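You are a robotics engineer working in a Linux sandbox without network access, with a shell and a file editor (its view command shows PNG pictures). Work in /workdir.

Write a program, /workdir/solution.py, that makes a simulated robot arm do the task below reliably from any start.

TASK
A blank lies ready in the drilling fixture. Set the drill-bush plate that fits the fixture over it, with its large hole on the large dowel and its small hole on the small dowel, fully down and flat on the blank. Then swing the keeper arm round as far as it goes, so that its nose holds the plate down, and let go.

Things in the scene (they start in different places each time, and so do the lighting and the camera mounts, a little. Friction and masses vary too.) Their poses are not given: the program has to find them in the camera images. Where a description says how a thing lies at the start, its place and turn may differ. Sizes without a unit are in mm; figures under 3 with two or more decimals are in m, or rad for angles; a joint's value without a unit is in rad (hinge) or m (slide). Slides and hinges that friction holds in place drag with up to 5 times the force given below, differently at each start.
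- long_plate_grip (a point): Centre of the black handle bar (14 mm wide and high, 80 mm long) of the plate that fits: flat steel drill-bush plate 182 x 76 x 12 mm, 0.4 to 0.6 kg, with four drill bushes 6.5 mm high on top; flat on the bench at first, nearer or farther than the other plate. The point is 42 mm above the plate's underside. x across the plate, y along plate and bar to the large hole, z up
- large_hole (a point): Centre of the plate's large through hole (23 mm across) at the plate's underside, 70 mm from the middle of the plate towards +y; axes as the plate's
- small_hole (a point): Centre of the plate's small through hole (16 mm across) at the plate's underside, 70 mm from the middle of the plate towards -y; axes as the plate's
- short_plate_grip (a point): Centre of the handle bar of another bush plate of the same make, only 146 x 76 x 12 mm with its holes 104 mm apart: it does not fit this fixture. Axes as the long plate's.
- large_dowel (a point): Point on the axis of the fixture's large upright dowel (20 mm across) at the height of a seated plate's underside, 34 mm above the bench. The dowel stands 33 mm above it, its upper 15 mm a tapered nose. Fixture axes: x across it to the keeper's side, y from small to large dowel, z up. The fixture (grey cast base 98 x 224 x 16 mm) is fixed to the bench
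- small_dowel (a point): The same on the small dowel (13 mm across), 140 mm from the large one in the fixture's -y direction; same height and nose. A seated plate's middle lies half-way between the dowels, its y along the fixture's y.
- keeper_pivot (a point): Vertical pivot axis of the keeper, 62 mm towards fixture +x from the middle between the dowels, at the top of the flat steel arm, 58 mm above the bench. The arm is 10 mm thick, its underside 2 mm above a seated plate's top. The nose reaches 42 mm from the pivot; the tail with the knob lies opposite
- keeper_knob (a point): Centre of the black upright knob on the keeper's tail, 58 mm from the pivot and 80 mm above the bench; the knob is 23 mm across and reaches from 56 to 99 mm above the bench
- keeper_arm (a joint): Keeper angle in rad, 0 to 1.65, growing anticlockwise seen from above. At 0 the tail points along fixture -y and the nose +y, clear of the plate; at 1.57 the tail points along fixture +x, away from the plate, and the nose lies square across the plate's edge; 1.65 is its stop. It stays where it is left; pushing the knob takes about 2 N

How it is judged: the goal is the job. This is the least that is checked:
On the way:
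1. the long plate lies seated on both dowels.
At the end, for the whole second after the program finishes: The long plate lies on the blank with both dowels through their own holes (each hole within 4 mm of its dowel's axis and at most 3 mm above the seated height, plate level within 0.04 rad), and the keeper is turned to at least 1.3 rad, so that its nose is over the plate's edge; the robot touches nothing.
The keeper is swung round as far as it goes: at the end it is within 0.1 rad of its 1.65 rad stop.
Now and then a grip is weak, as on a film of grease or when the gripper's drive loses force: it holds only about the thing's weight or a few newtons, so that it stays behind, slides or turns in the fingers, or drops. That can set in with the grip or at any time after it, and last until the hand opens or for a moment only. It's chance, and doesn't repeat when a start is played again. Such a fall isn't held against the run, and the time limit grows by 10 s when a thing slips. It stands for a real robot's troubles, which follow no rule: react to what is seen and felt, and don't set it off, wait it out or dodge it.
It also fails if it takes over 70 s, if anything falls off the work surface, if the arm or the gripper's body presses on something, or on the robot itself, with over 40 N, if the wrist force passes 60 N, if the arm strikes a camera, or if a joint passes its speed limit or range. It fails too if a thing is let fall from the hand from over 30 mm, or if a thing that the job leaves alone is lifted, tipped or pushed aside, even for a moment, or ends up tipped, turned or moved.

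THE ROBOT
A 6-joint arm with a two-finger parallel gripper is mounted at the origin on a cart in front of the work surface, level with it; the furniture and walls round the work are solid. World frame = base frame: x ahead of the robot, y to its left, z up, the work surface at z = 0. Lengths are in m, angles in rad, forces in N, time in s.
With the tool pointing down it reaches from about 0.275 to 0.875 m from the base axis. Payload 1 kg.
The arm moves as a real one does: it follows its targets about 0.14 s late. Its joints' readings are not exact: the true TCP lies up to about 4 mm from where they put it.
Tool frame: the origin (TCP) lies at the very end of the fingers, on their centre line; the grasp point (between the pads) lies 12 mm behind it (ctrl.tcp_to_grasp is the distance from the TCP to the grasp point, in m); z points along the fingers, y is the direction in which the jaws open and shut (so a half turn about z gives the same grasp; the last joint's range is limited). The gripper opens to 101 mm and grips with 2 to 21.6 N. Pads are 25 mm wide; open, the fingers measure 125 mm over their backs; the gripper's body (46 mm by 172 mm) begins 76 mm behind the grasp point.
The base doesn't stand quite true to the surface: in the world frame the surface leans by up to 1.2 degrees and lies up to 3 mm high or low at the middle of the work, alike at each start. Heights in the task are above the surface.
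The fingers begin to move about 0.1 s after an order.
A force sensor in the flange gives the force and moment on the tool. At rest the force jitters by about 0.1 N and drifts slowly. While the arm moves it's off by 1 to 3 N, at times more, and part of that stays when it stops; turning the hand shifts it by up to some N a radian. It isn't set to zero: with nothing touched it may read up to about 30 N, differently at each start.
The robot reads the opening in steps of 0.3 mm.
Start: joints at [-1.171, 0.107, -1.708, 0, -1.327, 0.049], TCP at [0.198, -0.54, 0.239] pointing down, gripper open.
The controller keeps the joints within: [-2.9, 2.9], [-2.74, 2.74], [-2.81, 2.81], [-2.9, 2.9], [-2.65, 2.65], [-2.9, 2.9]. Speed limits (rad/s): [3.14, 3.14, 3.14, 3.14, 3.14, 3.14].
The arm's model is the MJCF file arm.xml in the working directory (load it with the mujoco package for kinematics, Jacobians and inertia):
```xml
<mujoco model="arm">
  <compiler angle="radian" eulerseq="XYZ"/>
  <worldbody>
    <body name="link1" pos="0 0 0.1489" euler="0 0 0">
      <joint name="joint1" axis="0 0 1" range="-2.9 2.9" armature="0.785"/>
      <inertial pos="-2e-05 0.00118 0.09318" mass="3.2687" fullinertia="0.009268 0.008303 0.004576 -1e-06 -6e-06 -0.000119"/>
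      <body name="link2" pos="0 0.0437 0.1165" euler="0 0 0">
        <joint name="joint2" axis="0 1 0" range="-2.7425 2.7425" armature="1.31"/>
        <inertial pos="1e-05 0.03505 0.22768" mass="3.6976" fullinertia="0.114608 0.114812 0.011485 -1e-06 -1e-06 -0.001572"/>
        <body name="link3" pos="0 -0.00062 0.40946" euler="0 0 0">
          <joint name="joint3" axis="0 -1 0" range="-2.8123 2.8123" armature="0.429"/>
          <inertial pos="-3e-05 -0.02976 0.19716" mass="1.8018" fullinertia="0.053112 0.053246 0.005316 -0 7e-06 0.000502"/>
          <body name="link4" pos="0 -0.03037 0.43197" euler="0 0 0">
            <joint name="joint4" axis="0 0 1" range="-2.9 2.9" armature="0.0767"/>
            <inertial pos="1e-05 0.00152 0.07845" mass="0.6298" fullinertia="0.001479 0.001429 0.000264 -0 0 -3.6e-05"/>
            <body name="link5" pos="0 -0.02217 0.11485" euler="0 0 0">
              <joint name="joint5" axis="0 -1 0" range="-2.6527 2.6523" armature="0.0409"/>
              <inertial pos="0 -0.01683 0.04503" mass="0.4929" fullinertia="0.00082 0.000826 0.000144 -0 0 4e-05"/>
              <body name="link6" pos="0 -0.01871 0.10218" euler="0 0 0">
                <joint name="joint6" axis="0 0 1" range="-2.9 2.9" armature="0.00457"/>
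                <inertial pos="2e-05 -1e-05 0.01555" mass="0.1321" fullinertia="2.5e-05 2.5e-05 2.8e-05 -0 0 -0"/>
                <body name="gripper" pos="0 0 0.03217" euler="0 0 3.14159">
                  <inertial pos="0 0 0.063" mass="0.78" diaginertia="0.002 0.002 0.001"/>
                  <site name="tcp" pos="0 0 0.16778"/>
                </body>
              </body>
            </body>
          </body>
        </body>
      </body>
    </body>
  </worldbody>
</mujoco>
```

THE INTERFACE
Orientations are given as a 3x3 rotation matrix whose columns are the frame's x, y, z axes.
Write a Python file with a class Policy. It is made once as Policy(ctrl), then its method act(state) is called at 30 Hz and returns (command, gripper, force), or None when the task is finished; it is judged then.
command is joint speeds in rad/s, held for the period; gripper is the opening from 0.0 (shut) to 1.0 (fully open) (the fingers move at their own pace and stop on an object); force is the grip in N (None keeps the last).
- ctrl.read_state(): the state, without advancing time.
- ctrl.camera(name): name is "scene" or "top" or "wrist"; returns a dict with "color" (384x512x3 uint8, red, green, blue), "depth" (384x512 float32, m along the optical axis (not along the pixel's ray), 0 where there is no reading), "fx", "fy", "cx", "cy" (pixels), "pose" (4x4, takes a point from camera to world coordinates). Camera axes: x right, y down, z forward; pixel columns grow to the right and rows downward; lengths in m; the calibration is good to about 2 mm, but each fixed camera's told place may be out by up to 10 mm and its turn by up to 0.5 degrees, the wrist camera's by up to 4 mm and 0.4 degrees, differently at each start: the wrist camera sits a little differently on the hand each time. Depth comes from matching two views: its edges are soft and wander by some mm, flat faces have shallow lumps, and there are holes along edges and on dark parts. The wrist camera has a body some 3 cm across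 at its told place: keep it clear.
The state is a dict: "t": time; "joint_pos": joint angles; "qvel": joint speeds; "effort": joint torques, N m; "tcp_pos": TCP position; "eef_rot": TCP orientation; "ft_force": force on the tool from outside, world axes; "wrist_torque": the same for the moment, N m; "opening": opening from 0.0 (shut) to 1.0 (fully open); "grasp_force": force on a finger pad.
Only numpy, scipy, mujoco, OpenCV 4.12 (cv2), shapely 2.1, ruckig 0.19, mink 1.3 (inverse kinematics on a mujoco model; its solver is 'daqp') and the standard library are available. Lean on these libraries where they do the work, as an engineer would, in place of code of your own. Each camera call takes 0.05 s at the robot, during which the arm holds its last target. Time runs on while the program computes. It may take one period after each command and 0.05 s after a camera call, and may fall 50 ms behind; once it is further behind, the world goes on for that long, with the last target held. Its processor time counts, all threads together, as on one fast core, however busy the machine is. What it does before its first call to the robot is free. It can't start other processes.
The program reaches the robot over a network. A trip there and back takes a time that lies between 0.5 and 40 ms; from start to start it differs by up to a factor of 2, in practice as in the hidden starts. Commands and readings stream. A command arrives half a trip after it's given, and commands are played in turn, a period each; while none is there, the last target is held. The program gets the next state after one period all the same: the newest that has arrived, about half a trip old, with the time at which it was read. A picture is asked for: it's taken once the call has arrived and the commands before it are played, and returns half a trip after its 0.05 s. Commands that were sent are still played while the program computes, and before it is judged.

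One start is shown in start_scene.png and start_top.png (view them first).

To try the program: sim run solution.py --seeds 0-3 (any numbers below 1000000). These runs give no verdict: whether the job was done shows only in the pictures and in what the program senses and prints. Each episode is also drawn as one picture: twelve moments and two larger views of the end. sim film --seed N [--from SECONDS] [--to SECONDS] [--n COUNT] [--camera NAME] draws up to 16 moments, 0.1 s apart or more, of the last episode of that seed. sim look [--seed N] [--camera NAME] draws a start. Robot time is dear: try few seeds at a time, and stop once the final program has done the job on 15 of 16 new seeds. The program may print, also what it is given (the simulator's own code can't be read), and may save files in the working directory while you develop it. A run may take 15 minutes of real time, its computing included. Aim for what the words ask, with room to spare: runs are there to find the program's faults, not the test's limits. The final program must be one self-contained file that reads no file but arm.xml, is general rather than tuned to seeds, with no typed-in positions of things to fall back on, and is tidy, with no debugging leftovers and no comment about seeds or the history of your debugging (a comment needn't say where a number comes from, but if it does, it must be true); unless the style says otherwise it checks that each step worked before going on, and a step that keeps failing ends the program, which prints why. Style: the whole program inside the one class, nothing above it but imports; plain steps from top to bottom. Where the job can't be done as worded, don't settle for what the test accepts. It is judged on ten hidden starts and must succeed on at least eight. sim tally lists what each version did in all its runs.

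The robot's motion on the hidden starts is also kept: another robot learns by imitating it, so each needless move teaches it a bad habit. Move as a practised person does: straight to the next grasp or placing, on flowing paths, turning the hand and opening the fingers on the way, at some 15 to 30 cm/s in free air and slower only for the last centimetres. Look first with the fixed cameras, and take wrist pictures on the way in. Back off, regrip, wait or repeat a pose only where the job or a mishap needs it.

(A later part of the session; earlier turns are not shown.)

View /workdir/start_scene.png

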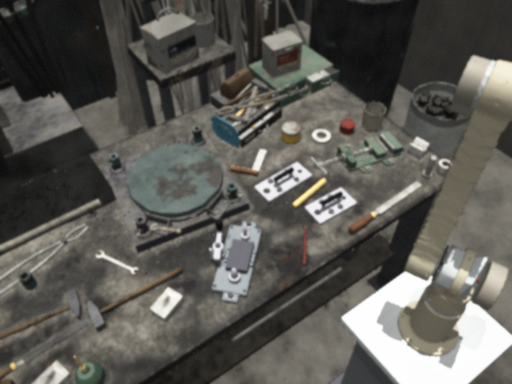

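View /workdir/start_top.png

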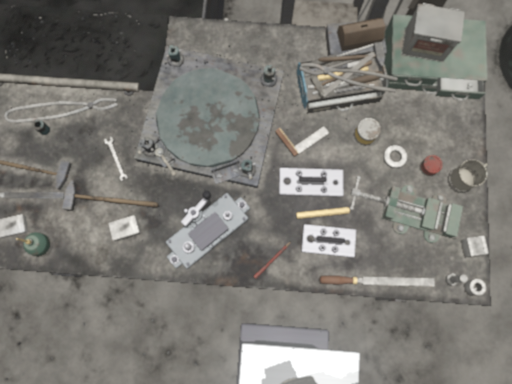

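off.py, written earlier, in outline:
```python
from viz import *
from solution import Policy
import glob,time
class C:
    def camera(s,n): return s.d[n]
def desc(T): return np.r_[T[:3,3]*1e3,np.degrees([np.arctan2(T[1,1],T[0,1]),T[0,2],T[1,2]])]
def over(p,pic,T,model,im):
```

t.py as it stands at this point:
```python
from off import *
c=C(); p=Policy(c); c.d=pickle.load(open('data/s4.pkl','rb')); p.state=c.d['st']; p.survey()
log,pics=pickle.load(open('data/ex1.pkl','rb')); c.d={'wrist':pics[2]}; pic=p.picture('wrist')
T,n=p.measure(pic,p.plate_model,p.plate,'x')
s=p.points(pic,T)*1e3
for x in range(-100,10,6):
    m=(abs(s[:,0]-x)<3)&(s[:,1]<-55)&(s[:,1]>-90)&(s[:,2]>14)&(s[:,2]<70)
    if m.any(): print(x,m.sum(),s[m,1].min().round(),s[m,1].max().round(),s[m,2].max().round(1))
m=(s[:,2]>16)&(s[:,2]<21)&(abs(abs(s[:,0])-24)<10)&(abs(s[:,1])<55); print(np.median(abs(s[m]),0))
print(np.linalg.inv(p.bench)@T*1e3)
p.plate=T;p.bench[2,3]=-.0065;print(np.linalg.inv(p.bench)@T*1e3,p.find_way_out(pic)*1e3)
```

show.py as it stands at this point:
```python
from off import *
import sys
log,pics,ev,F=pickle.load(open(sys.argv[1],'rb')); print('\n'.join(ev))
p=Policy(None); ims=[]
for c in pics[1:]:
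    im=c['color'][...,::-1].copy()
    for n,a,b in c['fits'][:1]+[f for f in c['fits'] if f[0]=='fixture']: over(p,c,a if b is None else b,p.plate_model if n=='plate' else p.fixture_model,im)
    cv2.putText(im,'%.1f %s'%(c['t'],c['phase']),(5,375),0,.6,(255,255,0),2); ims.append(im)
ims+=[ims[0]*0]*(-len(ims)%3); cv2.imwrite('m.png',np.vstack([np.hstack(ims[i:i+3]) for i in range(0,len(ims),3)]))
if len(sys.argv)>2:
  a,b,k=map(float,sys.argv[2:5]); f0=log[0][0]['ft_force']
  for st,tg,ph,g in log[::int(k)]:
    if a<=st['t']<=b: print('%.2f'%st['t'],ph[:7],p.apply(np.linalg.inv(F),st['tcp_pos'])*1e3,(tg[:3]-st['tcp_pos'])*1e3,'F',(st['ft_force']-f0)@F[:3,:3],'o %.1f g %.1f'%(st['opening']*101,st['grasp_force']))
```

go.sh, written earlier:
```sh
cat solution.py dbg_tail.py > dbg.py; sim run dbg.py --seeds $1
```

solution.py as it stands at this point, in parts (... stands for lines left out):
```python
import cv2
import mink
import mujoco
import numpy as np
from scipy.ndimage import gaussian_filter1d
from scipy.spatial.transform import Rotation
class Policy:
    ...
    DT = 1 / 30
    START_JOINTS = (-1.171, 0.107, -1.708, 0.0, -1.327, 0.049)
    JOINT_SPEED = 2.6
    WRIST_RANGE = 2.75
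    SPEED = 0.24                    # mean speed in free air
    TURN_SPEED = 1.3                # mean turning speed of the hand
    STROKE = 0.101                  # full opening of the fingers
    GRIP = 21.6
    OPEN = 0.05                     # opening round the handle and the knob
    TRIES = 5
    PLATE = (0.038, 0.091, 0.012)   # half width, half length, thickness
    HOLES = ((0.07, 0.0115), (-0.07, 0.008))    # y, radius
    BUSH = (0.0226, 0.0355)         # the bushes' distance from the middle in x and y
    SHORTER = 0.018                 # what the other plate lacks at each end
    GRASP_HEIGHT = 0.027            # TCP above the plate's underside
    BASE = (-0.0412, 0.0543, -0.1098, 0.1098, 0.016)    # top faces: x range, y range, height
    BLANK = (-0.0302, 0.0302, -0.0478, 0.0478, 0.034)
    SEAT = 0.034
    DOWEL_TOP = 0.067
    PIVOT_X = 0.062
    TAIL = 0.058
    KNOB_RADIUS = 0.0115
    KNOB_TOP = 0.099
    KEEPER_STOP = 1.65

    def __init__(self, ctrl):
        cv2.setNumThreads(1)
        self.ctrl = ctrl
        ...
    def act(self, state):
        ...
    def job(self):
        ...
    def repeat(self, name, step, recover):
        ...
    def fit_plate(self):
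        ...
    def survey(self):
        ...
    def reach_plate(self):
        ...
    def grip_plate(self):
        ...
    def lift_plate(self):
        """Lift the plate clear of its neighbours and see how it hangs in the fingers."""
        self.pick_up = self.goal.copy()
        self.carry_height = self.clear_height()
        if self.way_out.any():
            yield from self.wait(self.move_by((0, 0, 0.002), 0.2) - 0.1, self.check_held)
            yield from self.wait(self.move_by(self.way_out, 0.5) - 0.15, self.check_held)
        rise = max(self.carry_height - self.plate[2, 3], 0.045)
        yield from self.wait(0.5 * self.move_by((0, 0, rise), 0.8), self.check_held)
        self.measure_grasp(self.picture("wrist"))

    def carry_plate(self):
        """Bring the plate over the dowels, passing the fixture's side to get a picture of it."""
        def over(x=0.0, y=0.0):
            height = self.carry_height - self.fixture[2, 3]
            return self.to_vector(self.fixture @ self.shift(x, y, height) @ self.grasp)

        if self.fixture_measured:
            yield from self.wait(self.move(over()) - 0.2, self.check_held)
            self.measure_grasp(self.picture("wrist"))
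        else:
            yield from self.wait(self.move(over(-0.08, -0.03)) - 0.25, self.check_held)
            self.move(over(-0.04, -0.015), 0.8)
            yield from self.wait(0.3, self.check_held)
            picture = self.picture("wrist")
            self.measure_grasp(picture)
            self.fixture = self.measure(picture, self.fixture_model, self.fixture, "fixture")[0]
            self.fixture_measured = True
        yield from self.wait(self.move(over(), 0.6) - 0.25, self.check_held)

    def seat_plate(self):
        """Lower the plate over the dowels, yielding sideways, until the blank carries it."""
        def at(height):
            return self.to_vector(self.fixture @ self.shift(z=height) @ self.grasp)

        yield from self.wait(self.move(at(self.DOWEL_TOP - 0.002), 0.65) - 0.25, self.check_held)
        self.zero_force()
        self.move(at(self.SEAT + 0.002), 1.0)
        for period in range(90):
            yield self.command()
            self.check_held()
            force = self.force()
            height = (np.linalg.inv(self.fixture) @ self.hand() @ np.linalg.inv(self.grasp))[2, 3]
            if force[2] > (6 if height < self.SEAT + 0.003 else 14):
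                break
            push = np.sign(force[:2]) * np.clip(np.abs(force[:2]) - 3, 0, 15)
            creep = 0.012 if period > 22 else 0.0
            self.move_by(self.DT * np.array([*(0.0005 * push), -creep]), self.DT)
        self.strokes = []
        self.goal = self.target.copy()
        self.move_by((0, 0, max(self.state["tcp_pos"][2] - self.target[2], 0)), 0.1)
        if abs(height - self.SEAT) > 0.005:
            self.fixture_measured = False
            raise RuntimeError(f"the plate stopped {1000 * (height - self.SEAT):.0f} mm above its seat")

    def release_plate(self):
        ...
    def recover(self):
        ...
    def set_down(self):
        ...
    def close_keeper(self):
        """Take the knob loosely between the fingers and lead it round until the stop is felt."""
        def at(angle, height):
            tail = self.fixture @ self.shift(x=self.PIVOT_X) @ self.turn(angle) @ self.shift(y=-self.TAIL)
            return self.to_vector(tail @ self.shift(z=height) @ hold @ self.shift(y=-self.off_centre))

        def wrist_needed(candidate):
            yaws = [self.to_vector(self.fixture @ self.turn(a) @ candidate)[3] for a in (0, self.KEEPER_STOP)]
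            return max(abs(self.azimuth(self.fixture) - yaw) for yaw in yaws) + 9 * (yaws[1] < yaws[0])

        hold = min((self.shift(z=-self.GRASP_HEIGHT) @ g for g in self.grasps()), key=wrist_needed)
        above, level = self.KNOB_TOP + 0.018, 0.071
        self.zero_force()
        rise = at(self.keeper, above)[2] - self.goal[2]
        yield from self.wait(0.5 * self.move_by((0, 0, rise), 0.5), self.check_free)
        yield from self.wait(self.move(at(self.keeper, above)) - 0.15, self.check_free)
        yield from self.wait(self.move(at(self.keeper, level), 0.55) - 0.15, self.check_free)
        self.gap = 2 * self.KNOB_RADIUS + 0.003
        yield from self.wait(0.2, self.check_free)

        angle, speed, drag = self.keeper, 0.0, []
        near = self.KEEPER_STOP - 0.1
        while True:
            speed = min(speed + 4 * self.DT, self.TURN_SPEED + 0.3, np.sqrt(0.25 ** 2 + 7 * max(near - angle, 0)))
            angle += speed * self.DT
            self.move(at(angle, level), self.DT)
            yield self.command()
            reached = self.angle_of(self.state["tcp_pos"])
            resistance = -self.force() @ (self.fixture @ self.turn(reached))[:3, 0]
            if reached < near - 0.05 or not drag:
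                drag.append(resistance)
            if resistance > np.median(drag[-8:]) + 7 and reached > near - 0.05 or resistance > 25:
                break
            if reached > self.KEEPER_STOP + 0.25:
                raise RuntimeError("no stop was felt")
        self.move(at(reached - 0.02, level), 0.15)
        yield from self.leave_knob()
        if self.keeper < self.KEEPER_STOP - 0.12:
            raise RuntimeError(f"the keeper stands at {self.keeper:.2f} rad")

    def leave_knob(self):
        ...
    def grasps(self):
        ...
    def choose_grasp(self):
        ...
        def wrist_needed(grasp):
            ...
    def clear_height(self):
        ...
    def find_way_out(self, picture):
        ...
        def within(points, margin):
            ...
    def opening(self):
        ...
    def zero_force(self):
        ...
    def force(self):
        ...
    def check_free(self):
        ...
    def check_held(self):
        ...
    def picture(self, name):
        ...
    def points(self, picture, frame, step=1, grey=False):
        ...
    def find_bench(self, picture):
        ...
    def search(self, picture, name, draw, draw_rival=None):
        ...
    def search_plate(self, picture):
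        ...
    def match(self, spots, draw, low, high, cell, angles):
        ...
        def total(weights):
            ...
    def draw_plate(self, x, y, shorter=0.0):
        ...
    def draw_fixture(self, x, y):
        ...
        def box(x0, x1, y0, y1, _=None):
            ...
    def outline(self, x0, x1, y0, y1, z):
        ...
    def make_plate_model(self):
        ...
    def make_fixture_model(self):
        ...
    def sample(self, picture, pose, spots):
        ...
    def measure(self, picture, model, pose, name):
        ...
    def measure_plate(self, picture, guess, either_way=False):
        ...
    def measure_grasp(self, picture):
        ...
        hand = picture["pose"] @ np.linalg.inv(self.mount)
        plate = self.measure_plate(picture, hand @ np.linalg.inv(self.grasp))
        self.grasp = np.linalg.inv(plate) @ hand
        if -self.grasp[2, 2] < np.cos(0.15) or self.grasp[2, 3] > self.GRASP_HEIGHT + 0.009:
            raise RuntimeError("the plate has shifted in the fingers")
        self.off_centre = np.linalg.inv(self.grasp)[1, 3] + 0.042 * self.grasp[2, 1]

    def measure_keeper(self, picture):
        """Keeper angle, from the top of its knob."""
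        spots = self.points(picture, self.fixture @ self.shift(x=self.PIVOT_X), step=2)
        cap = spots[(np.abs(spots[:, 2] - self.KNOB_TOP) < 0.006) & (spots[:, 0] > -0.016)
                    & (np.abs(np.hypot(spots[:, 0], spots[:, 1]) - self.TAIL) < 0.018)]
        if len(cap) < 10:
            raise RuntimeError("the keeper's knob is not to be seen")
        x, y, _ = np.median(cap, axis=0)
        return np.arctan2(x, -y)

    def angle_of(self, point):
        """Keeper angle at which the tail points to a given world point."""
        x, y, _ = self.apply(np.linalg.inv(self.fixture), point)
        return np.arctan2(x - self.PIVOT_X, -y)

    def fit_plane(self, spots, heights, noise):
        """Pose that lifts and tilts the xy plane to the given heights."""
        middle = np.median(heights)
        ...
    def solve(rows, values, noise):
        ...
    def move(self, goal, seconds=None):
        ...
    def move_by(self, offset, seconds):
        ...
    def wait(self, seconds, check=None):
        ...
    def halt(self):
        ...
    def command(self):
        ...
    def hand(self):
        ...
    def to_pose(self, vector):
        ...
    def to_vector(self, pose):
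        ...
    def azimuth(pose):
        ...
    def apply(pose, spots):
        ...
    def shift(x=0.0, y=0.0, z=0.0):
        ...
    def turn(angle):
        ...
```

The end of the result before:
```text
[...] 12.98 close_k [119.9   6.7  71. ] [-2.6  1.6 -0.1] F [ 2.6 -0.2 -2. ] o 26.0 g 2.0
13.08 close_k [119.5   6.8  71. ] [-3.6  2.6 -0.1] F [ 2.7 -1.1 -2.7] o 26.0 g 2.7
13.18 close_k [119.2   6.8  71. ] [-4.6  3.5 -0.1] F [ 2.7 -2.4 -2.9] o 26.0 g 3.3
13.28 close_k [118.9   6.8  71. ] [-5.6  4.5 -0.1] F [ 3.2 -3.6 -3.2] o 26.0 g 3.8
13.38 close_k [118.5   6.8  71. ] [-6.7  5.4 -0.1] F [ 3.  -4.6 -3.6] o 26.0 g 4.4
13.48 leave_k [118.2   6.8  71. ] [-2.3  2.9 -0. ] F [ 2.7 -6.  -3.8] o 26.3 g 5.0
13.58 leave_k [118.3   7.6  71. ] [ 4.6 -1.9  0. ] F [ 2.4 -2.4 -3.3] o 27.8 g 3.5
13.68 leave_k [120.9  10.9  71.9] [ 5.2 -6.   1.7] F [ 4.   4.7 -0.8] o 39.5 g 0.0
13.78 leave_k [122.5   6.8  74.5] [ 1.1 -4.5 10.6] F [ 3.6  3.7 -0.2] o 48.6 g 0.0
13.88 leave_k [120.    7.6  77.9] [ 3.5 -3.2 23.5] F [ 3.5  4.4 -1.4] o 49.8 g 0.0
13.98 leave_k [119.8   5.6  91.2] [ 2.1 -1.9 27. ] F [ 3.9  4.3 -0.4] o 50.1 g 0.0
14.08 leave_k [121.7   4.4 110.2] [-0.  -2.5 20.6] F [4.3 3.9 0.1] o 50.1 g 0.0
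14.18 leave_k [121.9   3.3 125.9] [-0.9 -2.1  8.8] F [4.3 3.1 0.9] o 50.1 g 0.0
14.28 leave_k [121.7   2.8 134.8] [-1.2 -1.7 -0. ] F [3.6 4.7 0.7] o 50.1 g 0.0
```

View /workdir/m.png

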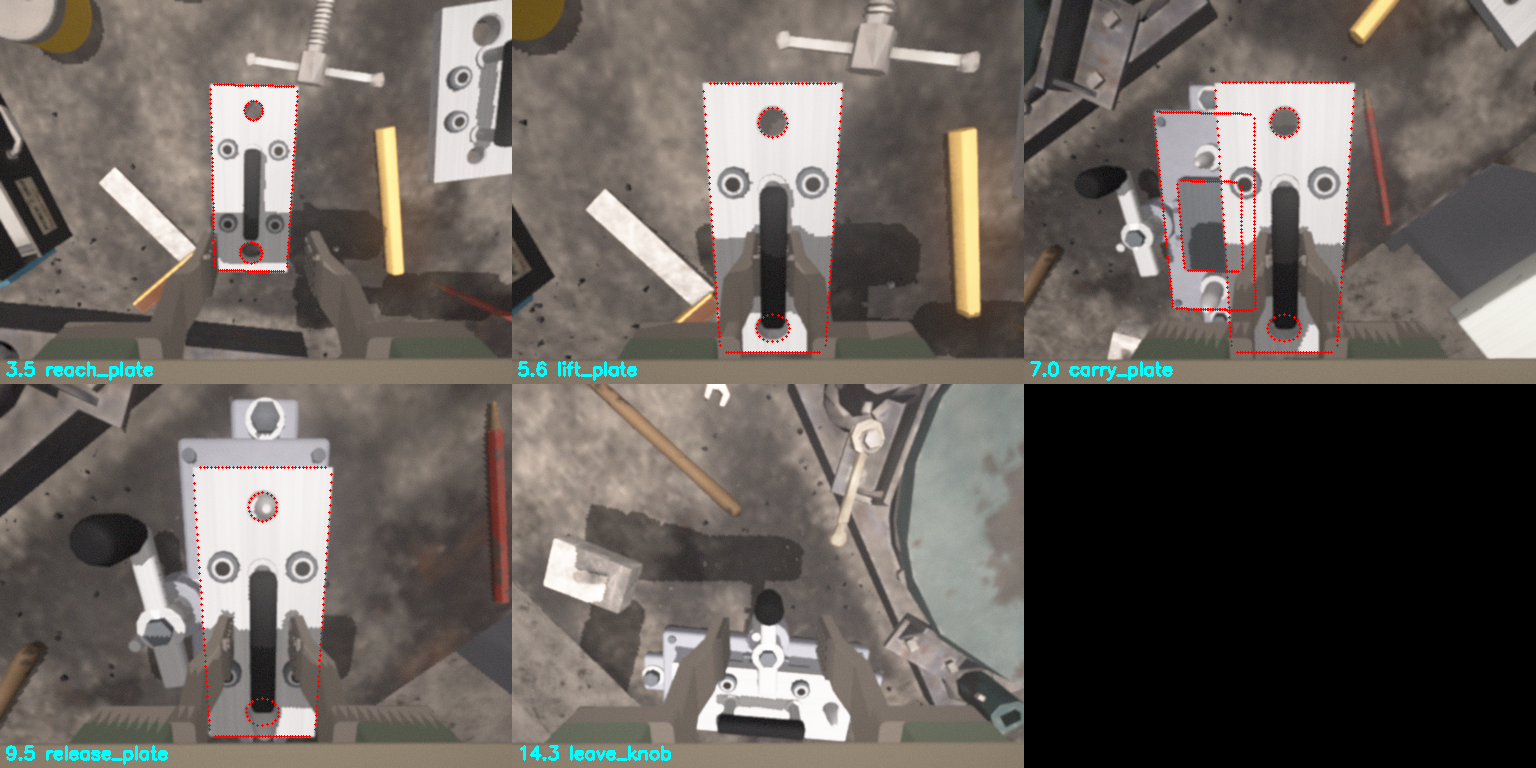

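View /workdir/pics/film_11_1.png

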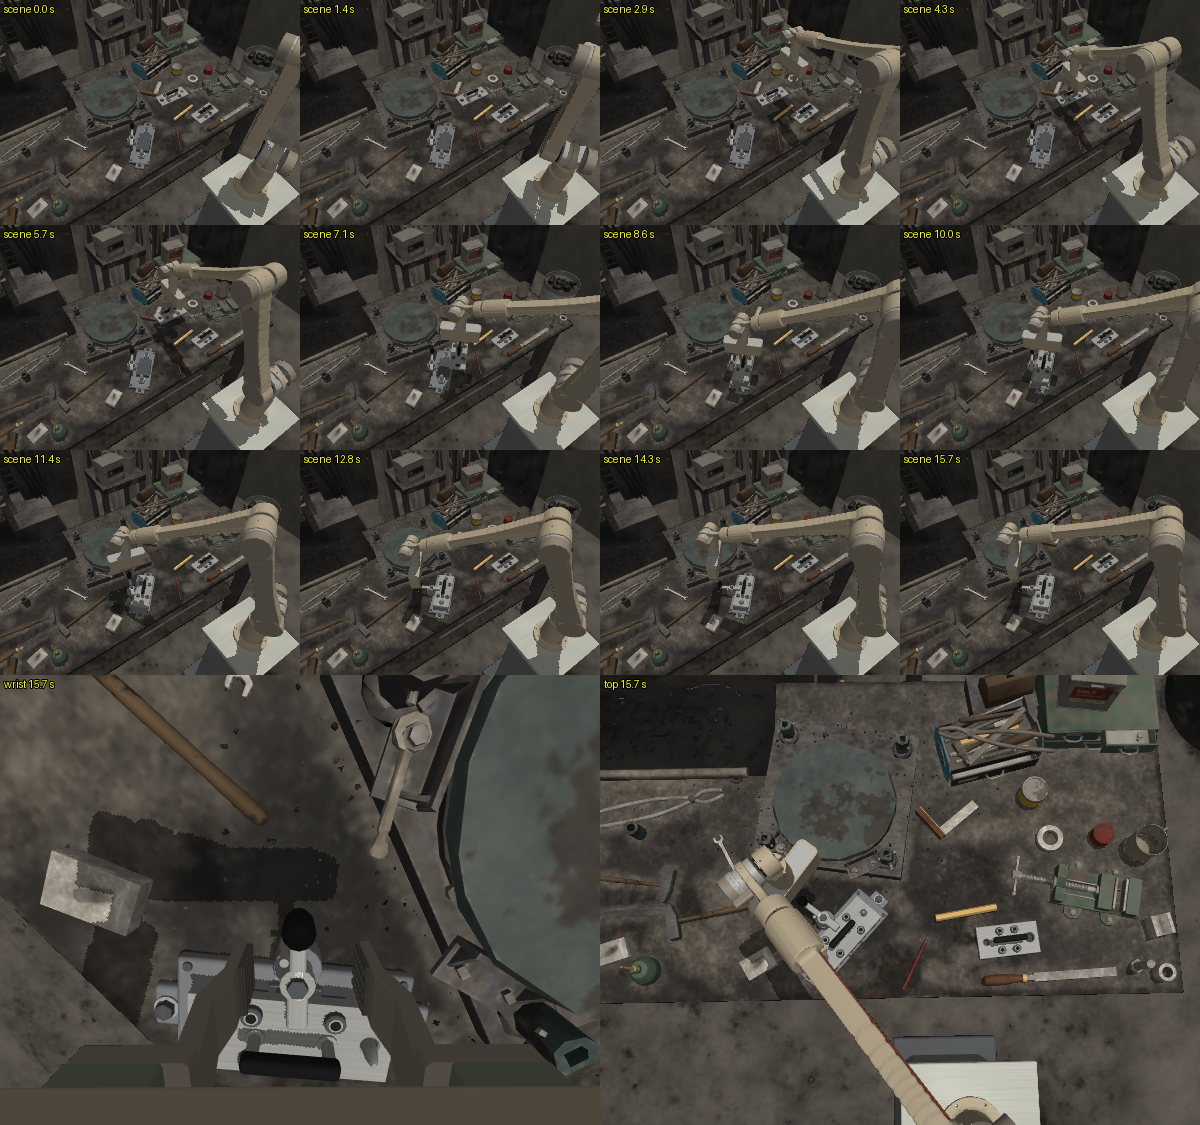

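```bash
cd /workdir; cat > ed.py <<'E'
s=open('solution.py').read()
def R(a,b):
    global s
    assert s.count(a)==1,a
    s=s.replace(a,b)
def B(a,b,new):
    global s
    i=s.index(a); j=s.index(b,i); s=s[:i]+new+s[j:]
def W(): open('solution.py','w').write(s)
E
python - <<'E'
exec(open('ed.py').read())
R('''            yield from self.wait(self.move_by((0, 0, 0.002), 0.2) - 0.1, self.check_held)
            yield from self.wait(self.move_by(self.way_out, 0.5) - 0.15, self.check_held)
''','''            self.move_by((0, 0, 0.003), 0.2)
            yield from self.wait(self.move_by(self.way_out, 0.35 + 4 * np.linalg.norm(self.way_out)), self.check_held)
''')
R('''-0.03)) - 0.25, self.check_held)
            self.move(over(-0.04, -0.015), 0.8)
            yield from self.wait(0.3, self.check_held)
''','''-0.03)) - 0.3, self.check_held)
            self.move(over(), 0.9)
            yield from self.wait(0.33, self.check_held)
''')
R('self.move(over(), 0.6) - 0.25','self.move(over(), 0.5) - 0.27')
R('''            push = np.sign(force[:2]) * np.clip(np.abs(force[:2]) - 3, 0, 15)
            creep = 0.012 if period > 22 else 0.0
            self.move_by(self.DT * np.array([*(0.0005 * push), -creep]), self.DT)
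''','''            if period > 20:
                self.move_by((0, 0, -0.018 * self.DT), self.DT)
''')
R('dowels, yielding sideways, until','dowels until')
R('np.sqrt(0.25 ** 2 + 7 * max(near - angle, 0))','np.sqrt(0.5 ** 2 + 7 * max(near - angle, 0))')
R('+ 7 and reached','+ 5 and reached')
B('    def measure_keeper','    def angle_of','''    def measure_keeper(self, picture):
        """Keeper angle, from the head of its pivot bolt to the top of its knob."""
        spots = self.points(picture, self.fixture @ self.shift(x=self.PIVOT_X))
        radius = np.hypot(spots[:, 0], spots[:, 1])
        bolt = spots[(np.abs(spots[:, 2] - self.BOLT_TOP) < 0.003) & (radius < 0.015)]
        cap = spots[(np.abs(spots[:, 2] - self.KNOB_TOP) < 0.005) & (spots[:, 0] > -0.016)
                    & (np.abs(radius - self.TAIL) < 0.018)]
        if min(len(bolt), len(cap)) < 20:
            raise RuntimeError("the keeper is not to be seen")
        x, y, _ = np.median(cap, axis=0) - np.median(bolt, axis=0)
        return np.arctan2(x, -y)

''')
R('    TAIL = 0.058\n','    BOLT_TOP = 0.066\n    TAIL = 0.058\n')
W()
E
cat > t.py <<'E'
from off import *
log,pics,ev,F=pickle.load(open('data/r77493737.pkl','rb')); p=Policy(None); p.fixture=F
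for c in pics[-2:]:
    s=p.points(c,F@p.shift(x=.062))*1e3; r=np.hypot(s[:,0],s[:,1])
    print([ (k,np.percentile(s[(r>k)&(r<k+3)&(s[:,2]>50),2],[20,50,80])) for k in range(0,21,3)])
    for z in (64,65,66,67):
        p.BOLT_TOP=z/1e3; print(z,p.measure_keeper(c),np.median(s[(abs(s[:,2]-z)<3)&(r<15)],0))
E
python t.py
```

```text
[(0, array([63.3, 63.5, 63.6])), (3, array([63.3, 63.5, 63.8])), (6, array([59.7, 62.3, 63.3])), (9, array([57.3, 57.6, 58.1])), (12, array([56.2, 57.2, 57.5])), (15, array([53.5, 56.9, 57.5])), (18, array([ 56.9, 155. , 159.8]))]
64 0.13407089886216397 [-1.2 -1.2 63.3]
65 0.13419834458807095 [-1.3 -1.1 63.4]
66 0.1336799669990131 [-1.3 -0.9 63.5]
Traceback (most recent call last):
  File "/workdir/t.py", line 7, in <module>
    p.BOLT_TOP=z/1e3; print(z,p.measure_keeper(c),np.median(s[(abs(s[:,2]-z)<3)&(r<15)],0))
                              ~~~~~~~~~~~~~~~~^^^
  File "/workdir/solution.py", line 556, in measure_keeper
    raise RuntimeError("the keeper is not to be seen")
RuntimeError: the keeper is not to be seen
```

```bash
cd /workdir; python - <<'E'
exec(open('ed.py').read())
R('BOLT_TOP = 0.066','BOLT_TOP = 0.064')
R('self.BOLT_TOP) < 0.003)','self.BOLT_TOP) < 0.004)')
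R('self.KEEPER_STOP - 0.12','self.KEEPER_STOP - 0.07')
W()
E
sed -i 's/(64,65,66,67)/(64,)/' t.py; python t.py; wc -l solution.py; sh go.sh 4;  sh go.sh 20; sh go.sh 23; sh go.sh 18
```

```text
[(0, array([63.3, 63.5, 63.6])), (3, array([63.3, 63.5, 63.8])), (6, array([59.7, 62.3, 63.3])), (9, array([57.3, 57.6, 58.1])), (12, array([56.2, 57.2, 57.5])), (15, array([53.5, 56.9, 57.5])), (18, array([ 56.9, 155. , 159.8]))]
64 0.13757642479278812 [-1.2 -1.2 63.3]
[(0, array([61.5, 62.7, 62.9])), (3, array([57.3, 60.7, 62.8])), (6, array([56.8, 57.8, 62.5])), (9, array([55.8, 57.1, 62.1])), (12, array([55.3, 56.8, 57.9])), (15, array([54.5, 56.6, 57.5])), (18, array([54.6, 56.5, 57.1]))]
64 1.654970921541388 [-3.9  2.7 62.6]
664 solution.py
seed 4: ran (15.17 s, 0.44 s of it while the program computed)
  peaks (forces smoothed over 0.04 s; joint_speed as a share of its limit): {'wrist_N': 13.83, 'joint_speed': 0.5}
  printed:
    Done: the plate is seated and the keeper is at its stop.
    data/r164660287.pkl keeper 1.655
    seat_plate max dF [1.3 1.1 5.5]
seed 4 drawn, picture: /workdir/pics/film_12_4.png
1 run
seed 20: ran (13.78 s, 0.46 s of it while the program computed)
  peaks (forces smoothed over 0.04 s; joint_speed as a share of its limit): {'wrist_N': 15.35, 'joint_speed': 0.48}
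  printed:
    Done: the plate is seated and the keeper is at its stop.
    data/r190890097.pkl keeper 1.658
    seat_plate max dF [0.8 1.7 0.8]
seed 20 drawn, picture: /workdir/pics/film_13_20.png
1 run
seed 23: ran (14.17 s, 0.45 s of it while the program computed)
  peaks (forces smoothed over 0.04 s; joint_speed as a share of its limit): {'wrist_N': 13.89, 'joint_speed': 0.54}
  printed:
    Done: the plate is seated and the keeper is at its stop.
    data/r216666354.pkl keeper 1.647
    seat_plate max dF [1.2 1.5 6. ]
seed 23 drawn, picture: /workdir/pics/film_14_23.png
1 run
seed 18: ran (13.02 s, 0.46 s of it while the program computed)
  peaks (forces smoothed over 0.04 s; joint_speed as a share of its limit): {'wrist_N': 12.62, 'joint_speed': 0.47}
  printed:
    Done: the plate is seated and the keeper is at its stop.
    data/r245020706.pkl keeper 1.633
    seat_plate max dF [1.3 1.  5.9]
seed 18 drawn, picture: /workdir/pics/film_15_18.png
1 run
```

```bash
cd /workdir; python show.py data/r190890097.pkl 6 9 2;python show.py data/r164660287.pkl 4.4 6.3 2;  python show.py data/r164660287.pkl 11.5 13.8 2 | grep ' F '
```

View /workdir/m.png

```text
0.00 > reach_plate
3.33 plate [539.   17.4  -1.1 116.5  -0.4   0.2] moved [  5.7   7.4 -11.8   0.5  -0.5  -0.8] 169
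3.33 plate [539.1  17.4  -1.1 -63.4  -0.4   0.2] moved [-0.1 -0.  -0.   0.1  0.  -0. ] 145
3.33 way out [0. 0. 0.]
4.11 > grip_plate
4.61 > lift_plate
5.01 plate [536.4  16.9  25.5 116.4  -0.1   0.3] moved [-0.1 -0.6 -1.2 -0.1  0.   0.1] 120
5.01 grasp [   0.1    0.5   28.2 -179.9    0.     0.1] off 0.1
5.01 > carry_plate
6.03 plate [392.1 182.6 107.7 129.3  -0.2   0.8] moved [ 0.   0.2  0.  -0.1  0.1 -0.1] 110
6.03 grasp [   0.     0.4   28.2 -179.9    0.1   -0. ] off 0.0
6.03 fixture [423.4 249.4  -3.5 130.1  -0.1   0.4] moved [-0.2 -2.4  2.5  0.1 -0.4 -0.6] 110
6.32 > seat_plate
7.78 > release_plate
8.05 plate [424.5 250.3  29.5 130.1  -0.1   0.3] moved [ 1.3 -0.2 -1.   0.  -0.1 -0. ] 115
8.05 keeper 0.002
8.05 > close_keeper
11.57 > leave_knob
12.43 keeper 1.658
6.00 carry_p [-69.6 -37.6 139. ] [-1.9 26.3 -1.9] F [-1.8  1.8 -3.7] o 13.9 g 21.6
6.12 carry_p [-60.6 -19.7 138.6] [ 7.3 14.6 -1.5] F [-1.   2.5 -3.9] o 13.9 g 21.6
6.18 carry_p [-55.7 -17.  138.4] [10.2 17.1 -1.4] F [-1.3 -0.  -3.6] o 13.9 g 21.6
6.25 carry_p [-49.9 -14.6 138.2] [12.2 19.1 -1.3] F [-2.   0.3 -3. ] o 13.9 g 21.6
6.32 seat_pl [-40.5 -11.8 137.5] [11.5 17.8 -1. ] F [-0.9  1.  -3.8] o 13.9 g 21.6
6.38 seat_pl [-32.2  -9.7 137.6] [10.7 17.  -3.7] F [-1.8  0.6 -3.6] o 13.9 g 21.6
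6.45 seat_pl [-23.2  -7.2 137. ] [ 8.9 14.5 -7.5] F [-1.5  0.  -3.4] o 13.9 g 21.6
6.52 seat_pl [-15.3  -5.1 135.3] [  6.7  11.5 -11.5] F [-0.9  0.4 -3. ] o 13.9 g 21.6
6.58 seat_pl [ -8.8  -3.4 131.7] [  4.2   8.2 -14.3] F [-1.5 -0.7 -4. ] o 13.9 g 21.6
6.65 seat_pl [ -4.2  -1.7 126.2] [  1.9   4.2 -15.4] F [-0.4  0.6 -3.4] o 13.9 g 21.6
6.72 seat_pl [ -1.7  -0.5 119.6] [  0.8   1.7 -15.3] F [-0.8  1.  -3.6] o 13.9 g 21.6
6.78 seat_pl [ -0.7   0.1 113.1] [  0.4   0.7 -14.9] F [-1.   0.8 -3.9] o 13.9 g 21.6
6.85 seat_pl [  0.4   0.1 107.3] [ -0.4  -0.  -14.3] F [-1.1 -0.  -3.6] o 13.9 g 21.6
6.92 seat_pl [  0.8   0.1 101.6] [ -0.8  -0.4 -12.3] F [-0.9  0.3 -3.9] o 13.9 g 21.6
6.98 seat_pl [ 0.3  0.2 95.8] [-0.3 -0.1 -8.9] F [-1.4  0.5 -3.5] o 13.9 g 21.6
7.05 seat_pl [-0.4  0.4 91.1] [ 0.3  0.3 -6.8] F [-1.6  0.5 -3.4] o 13.9 g 21.6
7.12 seat_pl [-0.4  0.4 88.1] [ 0.4  0.3 -6.5] F [-1.4 -0.  -3.7] o 13.9 g 21.6
7.18 seat_pl [ 0.5  0.3 86. ] [-0.5 -0.3 -7.4] F [-1.   0.2 -3.4] o 13.9 g 21.6
7.25 seat_pl [ 1.2  0.2 83.8] [-1.  -0.7 -8. ] F [-1.   0.3 -3.5] o 13.9 g 21.6
7.32 seat_pl [ 1.   0.3 80.9] [-0.8 -0.6 -7.9] F [-1.   0.6 -4.2] o 13.9 g 21.6
7.38 seat_pl [ 0.5  0.4 77.6] [-0.4 -0.3 -7.2] F [-1.4  0.4 -3.6] o 13.9 g 21.6
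7.45 seat_pl [ 0.2  0.4 74.5] [-0.1 -0.2 -7. ] F [-0.9  0.3 -3.4] o 13.9 g 21.6
7.52 seat_pl [ 0.3  0.4 71.9] [-0.2 -0.2 -7.3] F [-1.3  0.5 -3.6] o 13.9 g 21.6
7.58 seat_pl [ 0.6  0.4 69.3] [-0.4 -0.4 -7.3] F [-1.3  0.1 -3.9] o 13.9 g 21.6
7.65 seat_pl [ 0.7  0.4 66.4] [-0.5 -0.5 -6.3] F [-0.5  0.2 -3.8] o 13.9 g 21.6
7.72 seat_pl [ 0.3  0.5 63.5] [-0.1 -0.2 -4.7] F [-1.2  0.7 -3.7] o 13.9 g 21.6
7.78 release [-0.1  0.6 61.2] [ 0.2 -0.  -2.2] F [-1.1  2.3 14.2] o 13.9 g 21.6
7.85 release [ 1.2  0.3 61.2] [-0.9 -0.7 -0.1] F [-1.6  0.6 -1.6] o 13.9 g 21.6
7.92 release [ 1.7  0.2 61.2] [-1.4 -0.9 -0. ] F [-0.9  0.4 -0.3] o 15.7 g 0.0
7.98 release [ 2.2  0.1 62. ] [-1.9 -1.2 -0.8] F [-0.6  0.3 -0.2] o 22.6 g 0.0
8.05 close_k [ 1.9  0.2 62.5] [-1.6 -1.1 -0.6] F [-1.   0.5 -0. ] o 31.7 g 0.0
8.17 close_k [ 1.3  0.2 62.1] [-1.1 -0.6  4.8] F [-0.9  0.3 -0.1] o 46.8 g 0.0
8.23 close_k [ 0.9  0.3 62.7] [-0.7 -0.5 13. ] F [-0.6  0.3 -0.3] o 49.2 g 0.0
8.30 close_k [-1.2  0.5 65.1] [ 1.   0.8 21.3] F [-1.5  0.5 -0.9] o 49.8 g 0.0
8.37 close_k [-2.4  0.8 71.2] [ 2.9  1.2 26.2] F [-0.9  0.3 -1.2] o 50.1 g 0.0
8.43 close_k [-1.3  0.4 81.6] [ 7.3  0.4 25.7] F [-1.3  0.6 -0.8] o 50.1 g 0.0
8.50 close_k [ 0.9  0.  93.6] [15.2 -1.3 20.9] F [-1.6  1.1 -0.3] o 50.1 g 0.0
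8.57 close_k [  4.4  -2.6 104.1] [23.4 -2.2 13. ] F [-2.2  1.1 -0.6] o 50.1 g 0.0
8.63 close_k [ 10.6  -8.1 112.4] [29.  -2.7  4.7] F [-1.9  1.3  0.1] o 50.1 g 0.0
8.70 close_k [ 19.4 -15.7 117.8] [31.3 -3.4 -0.6] F [-1.7  0.8  0. ] o 50.1 g 0.0
8.77 close_k [ 28.8 -24.6 119.2] [31.  -3.3 -2.1] F [-1.8  0.3 -0.2] o 50.1 g 0.0
8.83 close_k [ 37.6 -33.8 118.6] [28.1 -2.4 -3.4] F [-1.5  1.5  0. ] o 50.1 g 0.0
8.90 close_k [ 46.6 -42.6 118. ] [21.  -1.8 -7.7] F [-1.7  0.8  0.2] o 50.1 g 0.0
8.97 close_k [ 55.  -50.2 117. ] [ 10.4  -1.5 -13.8] F [-0.9  0.4  0.2] o 50.1 g 0.0
0.00 > reach_plate
3.34 plate [656.1 -66.5  -4.3  83.9  -0.2   0.5] moved [10.1 -0.2 -2.4 -0.1 -0.2 -0.1] 164
3.34 plate [656.1 -66.5  -4.3 -96.1  -0.2   0.5] moved [ 0. -0.  0.  0. -0.  0.] 140
3.34 way out [14.4 26.3 -0.2]
4.12 > grip_plate
4.62 > lift_plate
5.49 plate [669.9 -39.7  27.6  84.   -0.1   0.5] moved [ 0.  -0.1 -1.1  0.1  0.   0. ] 112
5.49 grasp [ -0.    0.1  28.1 179.9   0.    0. ] off -0.0
5.49 > carry_plate
7.28 plate [393.3 258.1 107.9 127.4  -0.3   0.3] moved [ 0.  0. -0. -0. -0. -0.] 110
7.28 grasp [ -0.    0.1  28.1 179.9  -0.    0. ] off -0.0
7.28 fixture [422.7 318.7  -8.6 126.   -0.1   0.5] moved [-7.2 -0.4 -0.3 -2.  -0.1  0. ] 92
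7.57 > seat_plate
9.17 > release_plate
9.43 plate [423.4 319.9  24.3 126.2  -0.1   0.5] moved [ 1.1  0.2 -1.1  0.2 -0.1 -0. ] 88
9.43 keeper 0.045
9.43 > close_keeper
12.95 > leave_knob
13.82 keeper 1.655
4.46 grip_pl [ -37.4 -449.2   28.2] [-0.6  0.  -0.9] F [ 0.6  0.8 -0.4] o 22.6 g 0.0
4.53 grip_pl [ -38.  -448.7   27.9] [ 0.2 -0.  -0.5] F [ 0.2  0.9 -3.2] o 13.9 g 21.6
4.59 grip_pl [ -38.  -448.7   27.8] [ 0.2 -0.  -0.5] F [ 0.2  1.3 -0.4] o 13.9 g 21.6
4.66 lift_pl [ -38.  -448.7   27.8] [1.  1.4 0.3] F [ 0.3  1.1 -0.4] o 13.9 g 21.6
4.72 lift_pl [ -38.  -448.7   27.8] [3.  5.1 1.7] F [-0.   1.4 -0. ] o 13.9 g 21.6
4.79 lift_pl [ -38.  -448.7   27.8] [ 5.8 10.2  2.5] F [-1.   0.2 -0.2] o 13.9 g 21.6
4.86 lift_pl [ -36.4 -447.9   27.8] [ 8.  14.2  2.4] F [-1.1 -0.3 -1.2] o 13.9 g 21.6
4.92 lift_pl [ -31.7 -445.1   27.8] [ 8.7 14.4  2.5] F [-0.7  0.3 -2.6] o 13.9 g 21.6
4.99 lift_pl [ -25.5 -441.5   27.9] [ 7.9 11.5  2.5] F [-0.   0.8 -3.3] o 13.9 g 21.6
5.06 lift_pl [ -19.1 -438.3   28. ] [5.4 6.8 2.4] F [ 1.   1.5 -4.6] o 13.9 g 21.6
5.12 lift_pl [ -14.4 -435.7   28.1] [3.2 2.  4.4] F [ 1.1  1.5 -4.7] o 13.9 g 21.6
5.19 lift_pl [ -11.8 -434.5   28.7] [ 1.7 -0.6  9.7] F [ 1.2  1.2 -4.5] o 13.9 g 21.6
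5.26 lift_pl [ -11.5 -434.4   30.1] [ 1.5 -0.8 17.1] F [ 0.7  0.5 -4.6] o 13.9 g 21.6
5.33 lift_pl [ -12.6 -434.3   33.6] [ 2.5 -0.3 24.6] F [ 0.4  0.9 -5.4] o 13.9 g 21.6
5.39 lift_pl [ -13.1 -434.    40.8] [ 3.1 -0.3 29.8] F [-0.4  1.5 -5.4] o 13.9 g 21.6
5.46 lift_pl [ -11.8 -434.6   52.1] [ 1.7 -0.7 31.8] F [ 0.3  1.  -5.4] o 13.9 g 21.6
5.58 carry_p [  -9.7 -437.4   78.3] [-2.9  1.3 18.9] F [ 0.8  1.4 -2.6] o 13.9 g 21.6
5.65 carry_p [  -7.4 -438.9   88.1] [-9.3  4.9 21.5] F [ 2.3 -0.  -3.4] o 13.9 g 21.6
5.72 carry_p [ -10.2 -436.6   94.6] [-11.6  10.7  26. ] F [ 1.5 -0.8 -4.3] o 13.9 g 21.6
5.78 carry_p [ -15.  -430.8  103.2] [-12.2  16.8  26.2] F [-1.3  0.7 -4.9] o 13.9 g 21.6
5.85 carry_p [ -13.9 -425.3  115.3] [-19.6  21.5  19.9] F [ 0.2 -0.  -4.9] o 13.9 g 21.6
5.92 carry_p [ -13.2 -416.7  128.3] [-26.5  25.6   9.1] F [ 0.4 -0.5 -3.5] o 13.9 g 21.6
5.98 carry_p [ -14.3 -404.9  137.2] [-31.4  29.5   0.2] F [ 0.6 -0.8 -2.8] o 13.9 g 21.6
6.05 carry_p [ -16.5 -389.7  140.8] [-34.6  32.7  -3.3] F [ 1.5 -0.7 -3.6] o 13.9 g 21.6
6.12 carry_p [ -19.9 -371.6  141.2] [-36.1  35.2  -3.6] F [ 0.2  0.1 -4.5] o 13.9 g 21.6
6.18 carry_p [ -23.4 -352.1  140.8] [-37.6  37.5  -3.1] F [ 0.2  0.1 -4.3] o 13.9 g 21.6
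6.25 carry_p [ -26.4 -331.6  141.1] [-39.3  39.2  -3.3] F [ 0.   0.2 -4.2] o 13.9 g 21.6
11.55 close_k [ 94.3 -45.8  70.5] [ 4.7 23.2  0.3] F [-5.5 -5.1  4.6] o 26.0 g 3.6
11.62 close_k [ 99.  -42.2  70.5] [ 2.2 23.7  0.3] F [-5.4 -5.9  4.2] o 26.0 g 3.6
11.68 close_k [103.2 -38.1  70.5] [-0.4 23.9  0.3] F [-4.2 -7.4  4.1] o 26.0 g 3.6
11.75 close_k [107.  -33.7  70.5] [-2.8 23.5  0.3] F [-2.9 -7.8  3.4] o 26.0 g 3.6
11.82 close_k [110.3 -28.9  70.5] [-4.8 22.   0.3] F [-2.4 -9.1  3. ] o 26.0 g 3.7
11.88 close_k [113.2 -24.   70.5] [-6.1 19.7  0.3] F [-2.3 -8.6  3.4] o 26.0 g 3.7
11.95 close_k [115.2 -19.5  70.5] [-6.7 17.2  0.3] F [-0.5 -9.5  2.8] o 26.0 g 3.7
12.02 close_k [116.7 -15.6  70.5] [-6.7 14.9  0.3] F [  0.5 -10.1   2. ] o 26.0 g 3.7
12.08 close_k [117.6 -12.5  70.5] [-6.8 13.3  0.3] F [  1.7 -10.2   0.9] o 26.0 g 3.7
12.15 close_k [118.1 -10.1  70.5] [-7.1 12.6  0.3] F [ 1.8 -9.9  0.9] o 26.0 g 3.7
12.22 close_k [118.5  -8.2  70.5] [-7.5 12.4  0.4] F [ 2.5 -9.9  0.4] o 26.0 g 3.7
12.28 close_k [118.8  -6.4  70.5] [-7.9 12.1  0.4] F [  2.8 -10.1   0.2] o 26.0 g 3.8
12.35 close_k [119.   -4.5  70.5] [-8.4 11.8  0.4] F [  3.6 -10.3   0.6] o 26.0 g 3.8
12.42 close_k [119.2  -2.6  70.5] [-8.9 11.4  0.4] F [  3.3 -10.1  -0.4] o 26.0 g 3.8
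12.48 close_k [119.4  -0.6  70.5] [-9.3 11.1  0.4] F [ 3.7 -9.9 -0.6] o 26.0 g 3.7
12.55 close_k [119.4   1.3  70.5] [-9.7 10.6  0.4] F [  4.2 -10.3  -0.7] o 26.0 g 3.7
12.62 close_k [119.4   3.3  70.5] [-10.1  10.2   0.4] F [ 4.6 -9.8 -0.4] o 26.0 g 3.7
12.68 close_k [119.4   5.2  70.5] [-10.5   9.9   0.4] F [  5.5 -10.3  -1. ] o 26.0 g 3.7
12.75 close_k [119.3   7.1  70.5] [-10.9   9.5   0.4] F [ 4.8 -9.5 -0.9] o 26.0 g 3.8
12.82 close_k [119.    8.8  70.5] [-11.4   9.3   0.4] F [  6.2 -10.4  -2.1] o 26.0 g 4.6
12.88 close_k [118.7   8.6  70.5] [-12.8  10.6   0.4] F [  6.5 -12.   -1.9] o 26.3 g 4.9
12.95 leave_k [118.3   8.5  70.4] [-11.6   9.9   0.5] F [  6.5 -14.3  -1.9] o 26.3 g 6.1
13.02 leave_k [117.9   8.3  70.4] [-2.1  3.2  0.6] F [  7.6 -15.1  -2.4] o 26.3 g 6.8
13.08 leave_k [118.1   9.3  70.4] [ 2.2 -0.6  0.6] F [  6.9 -10.8  -1.5] o 27.8 g 4.6
13.15 leave_k [118.2  13.   70.7] [ 4.3 -3.7  1. ] F [ 4.4 -1.2 -0.6] o 35.0 g 0.0
13.22 leave_k [118.3  10.4  70.4] [ 2.7 -1.7  6.1] F [ 3.9 -1.4 -0.7] o 44.1 g 0.0
13.28 leave_k [118.4   6.2  70.3] [ 0.2  1.6 14.7] F [ 4.4 -2.9 -0.3] o 48.6 g 0.0
13.35 leave_k [117.2   7.1  72.3] [ 1.7  1.7 23.3] F [ 3.1 -1.5 -0.8] o 49.5 g 0.0
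13.42 leave_k [116.7   7.6  78.7] [ 2.4  1.5 28.4] F [ 3.4 -1.2 -1.4] o 49.8 g 0.0
13.48 leave_k [118.    6.5  89.7] [ 0.6  1.5 28.4] F [ 3.2 -2.6 -0.8] o 50.1 g 0.0
13.55 leave_k [119.8   7.2 102.8] [-0.3 -0.3 24.5] F [ 3.6 -2.4 -0.2] o 50.1 g 0.0
13.62 leave_k [120.7   7.4 115.2] [-0.9 -1.1 17.9] F [ 3.4 -1.3 -0.3] o 50.1 g 0.0
13.68 leave_k [121.    6.8 125.3] [-1.6 -0.8  9.3] F [ 3.4 -1.7  0.3] o 50.1 g 0.0
13.75 leave_k [121.1   7.2 132.4] [-1.4 -1.3  2.2] F [ 3.  -2.7  0.2] o 50.1 g 0.0
```

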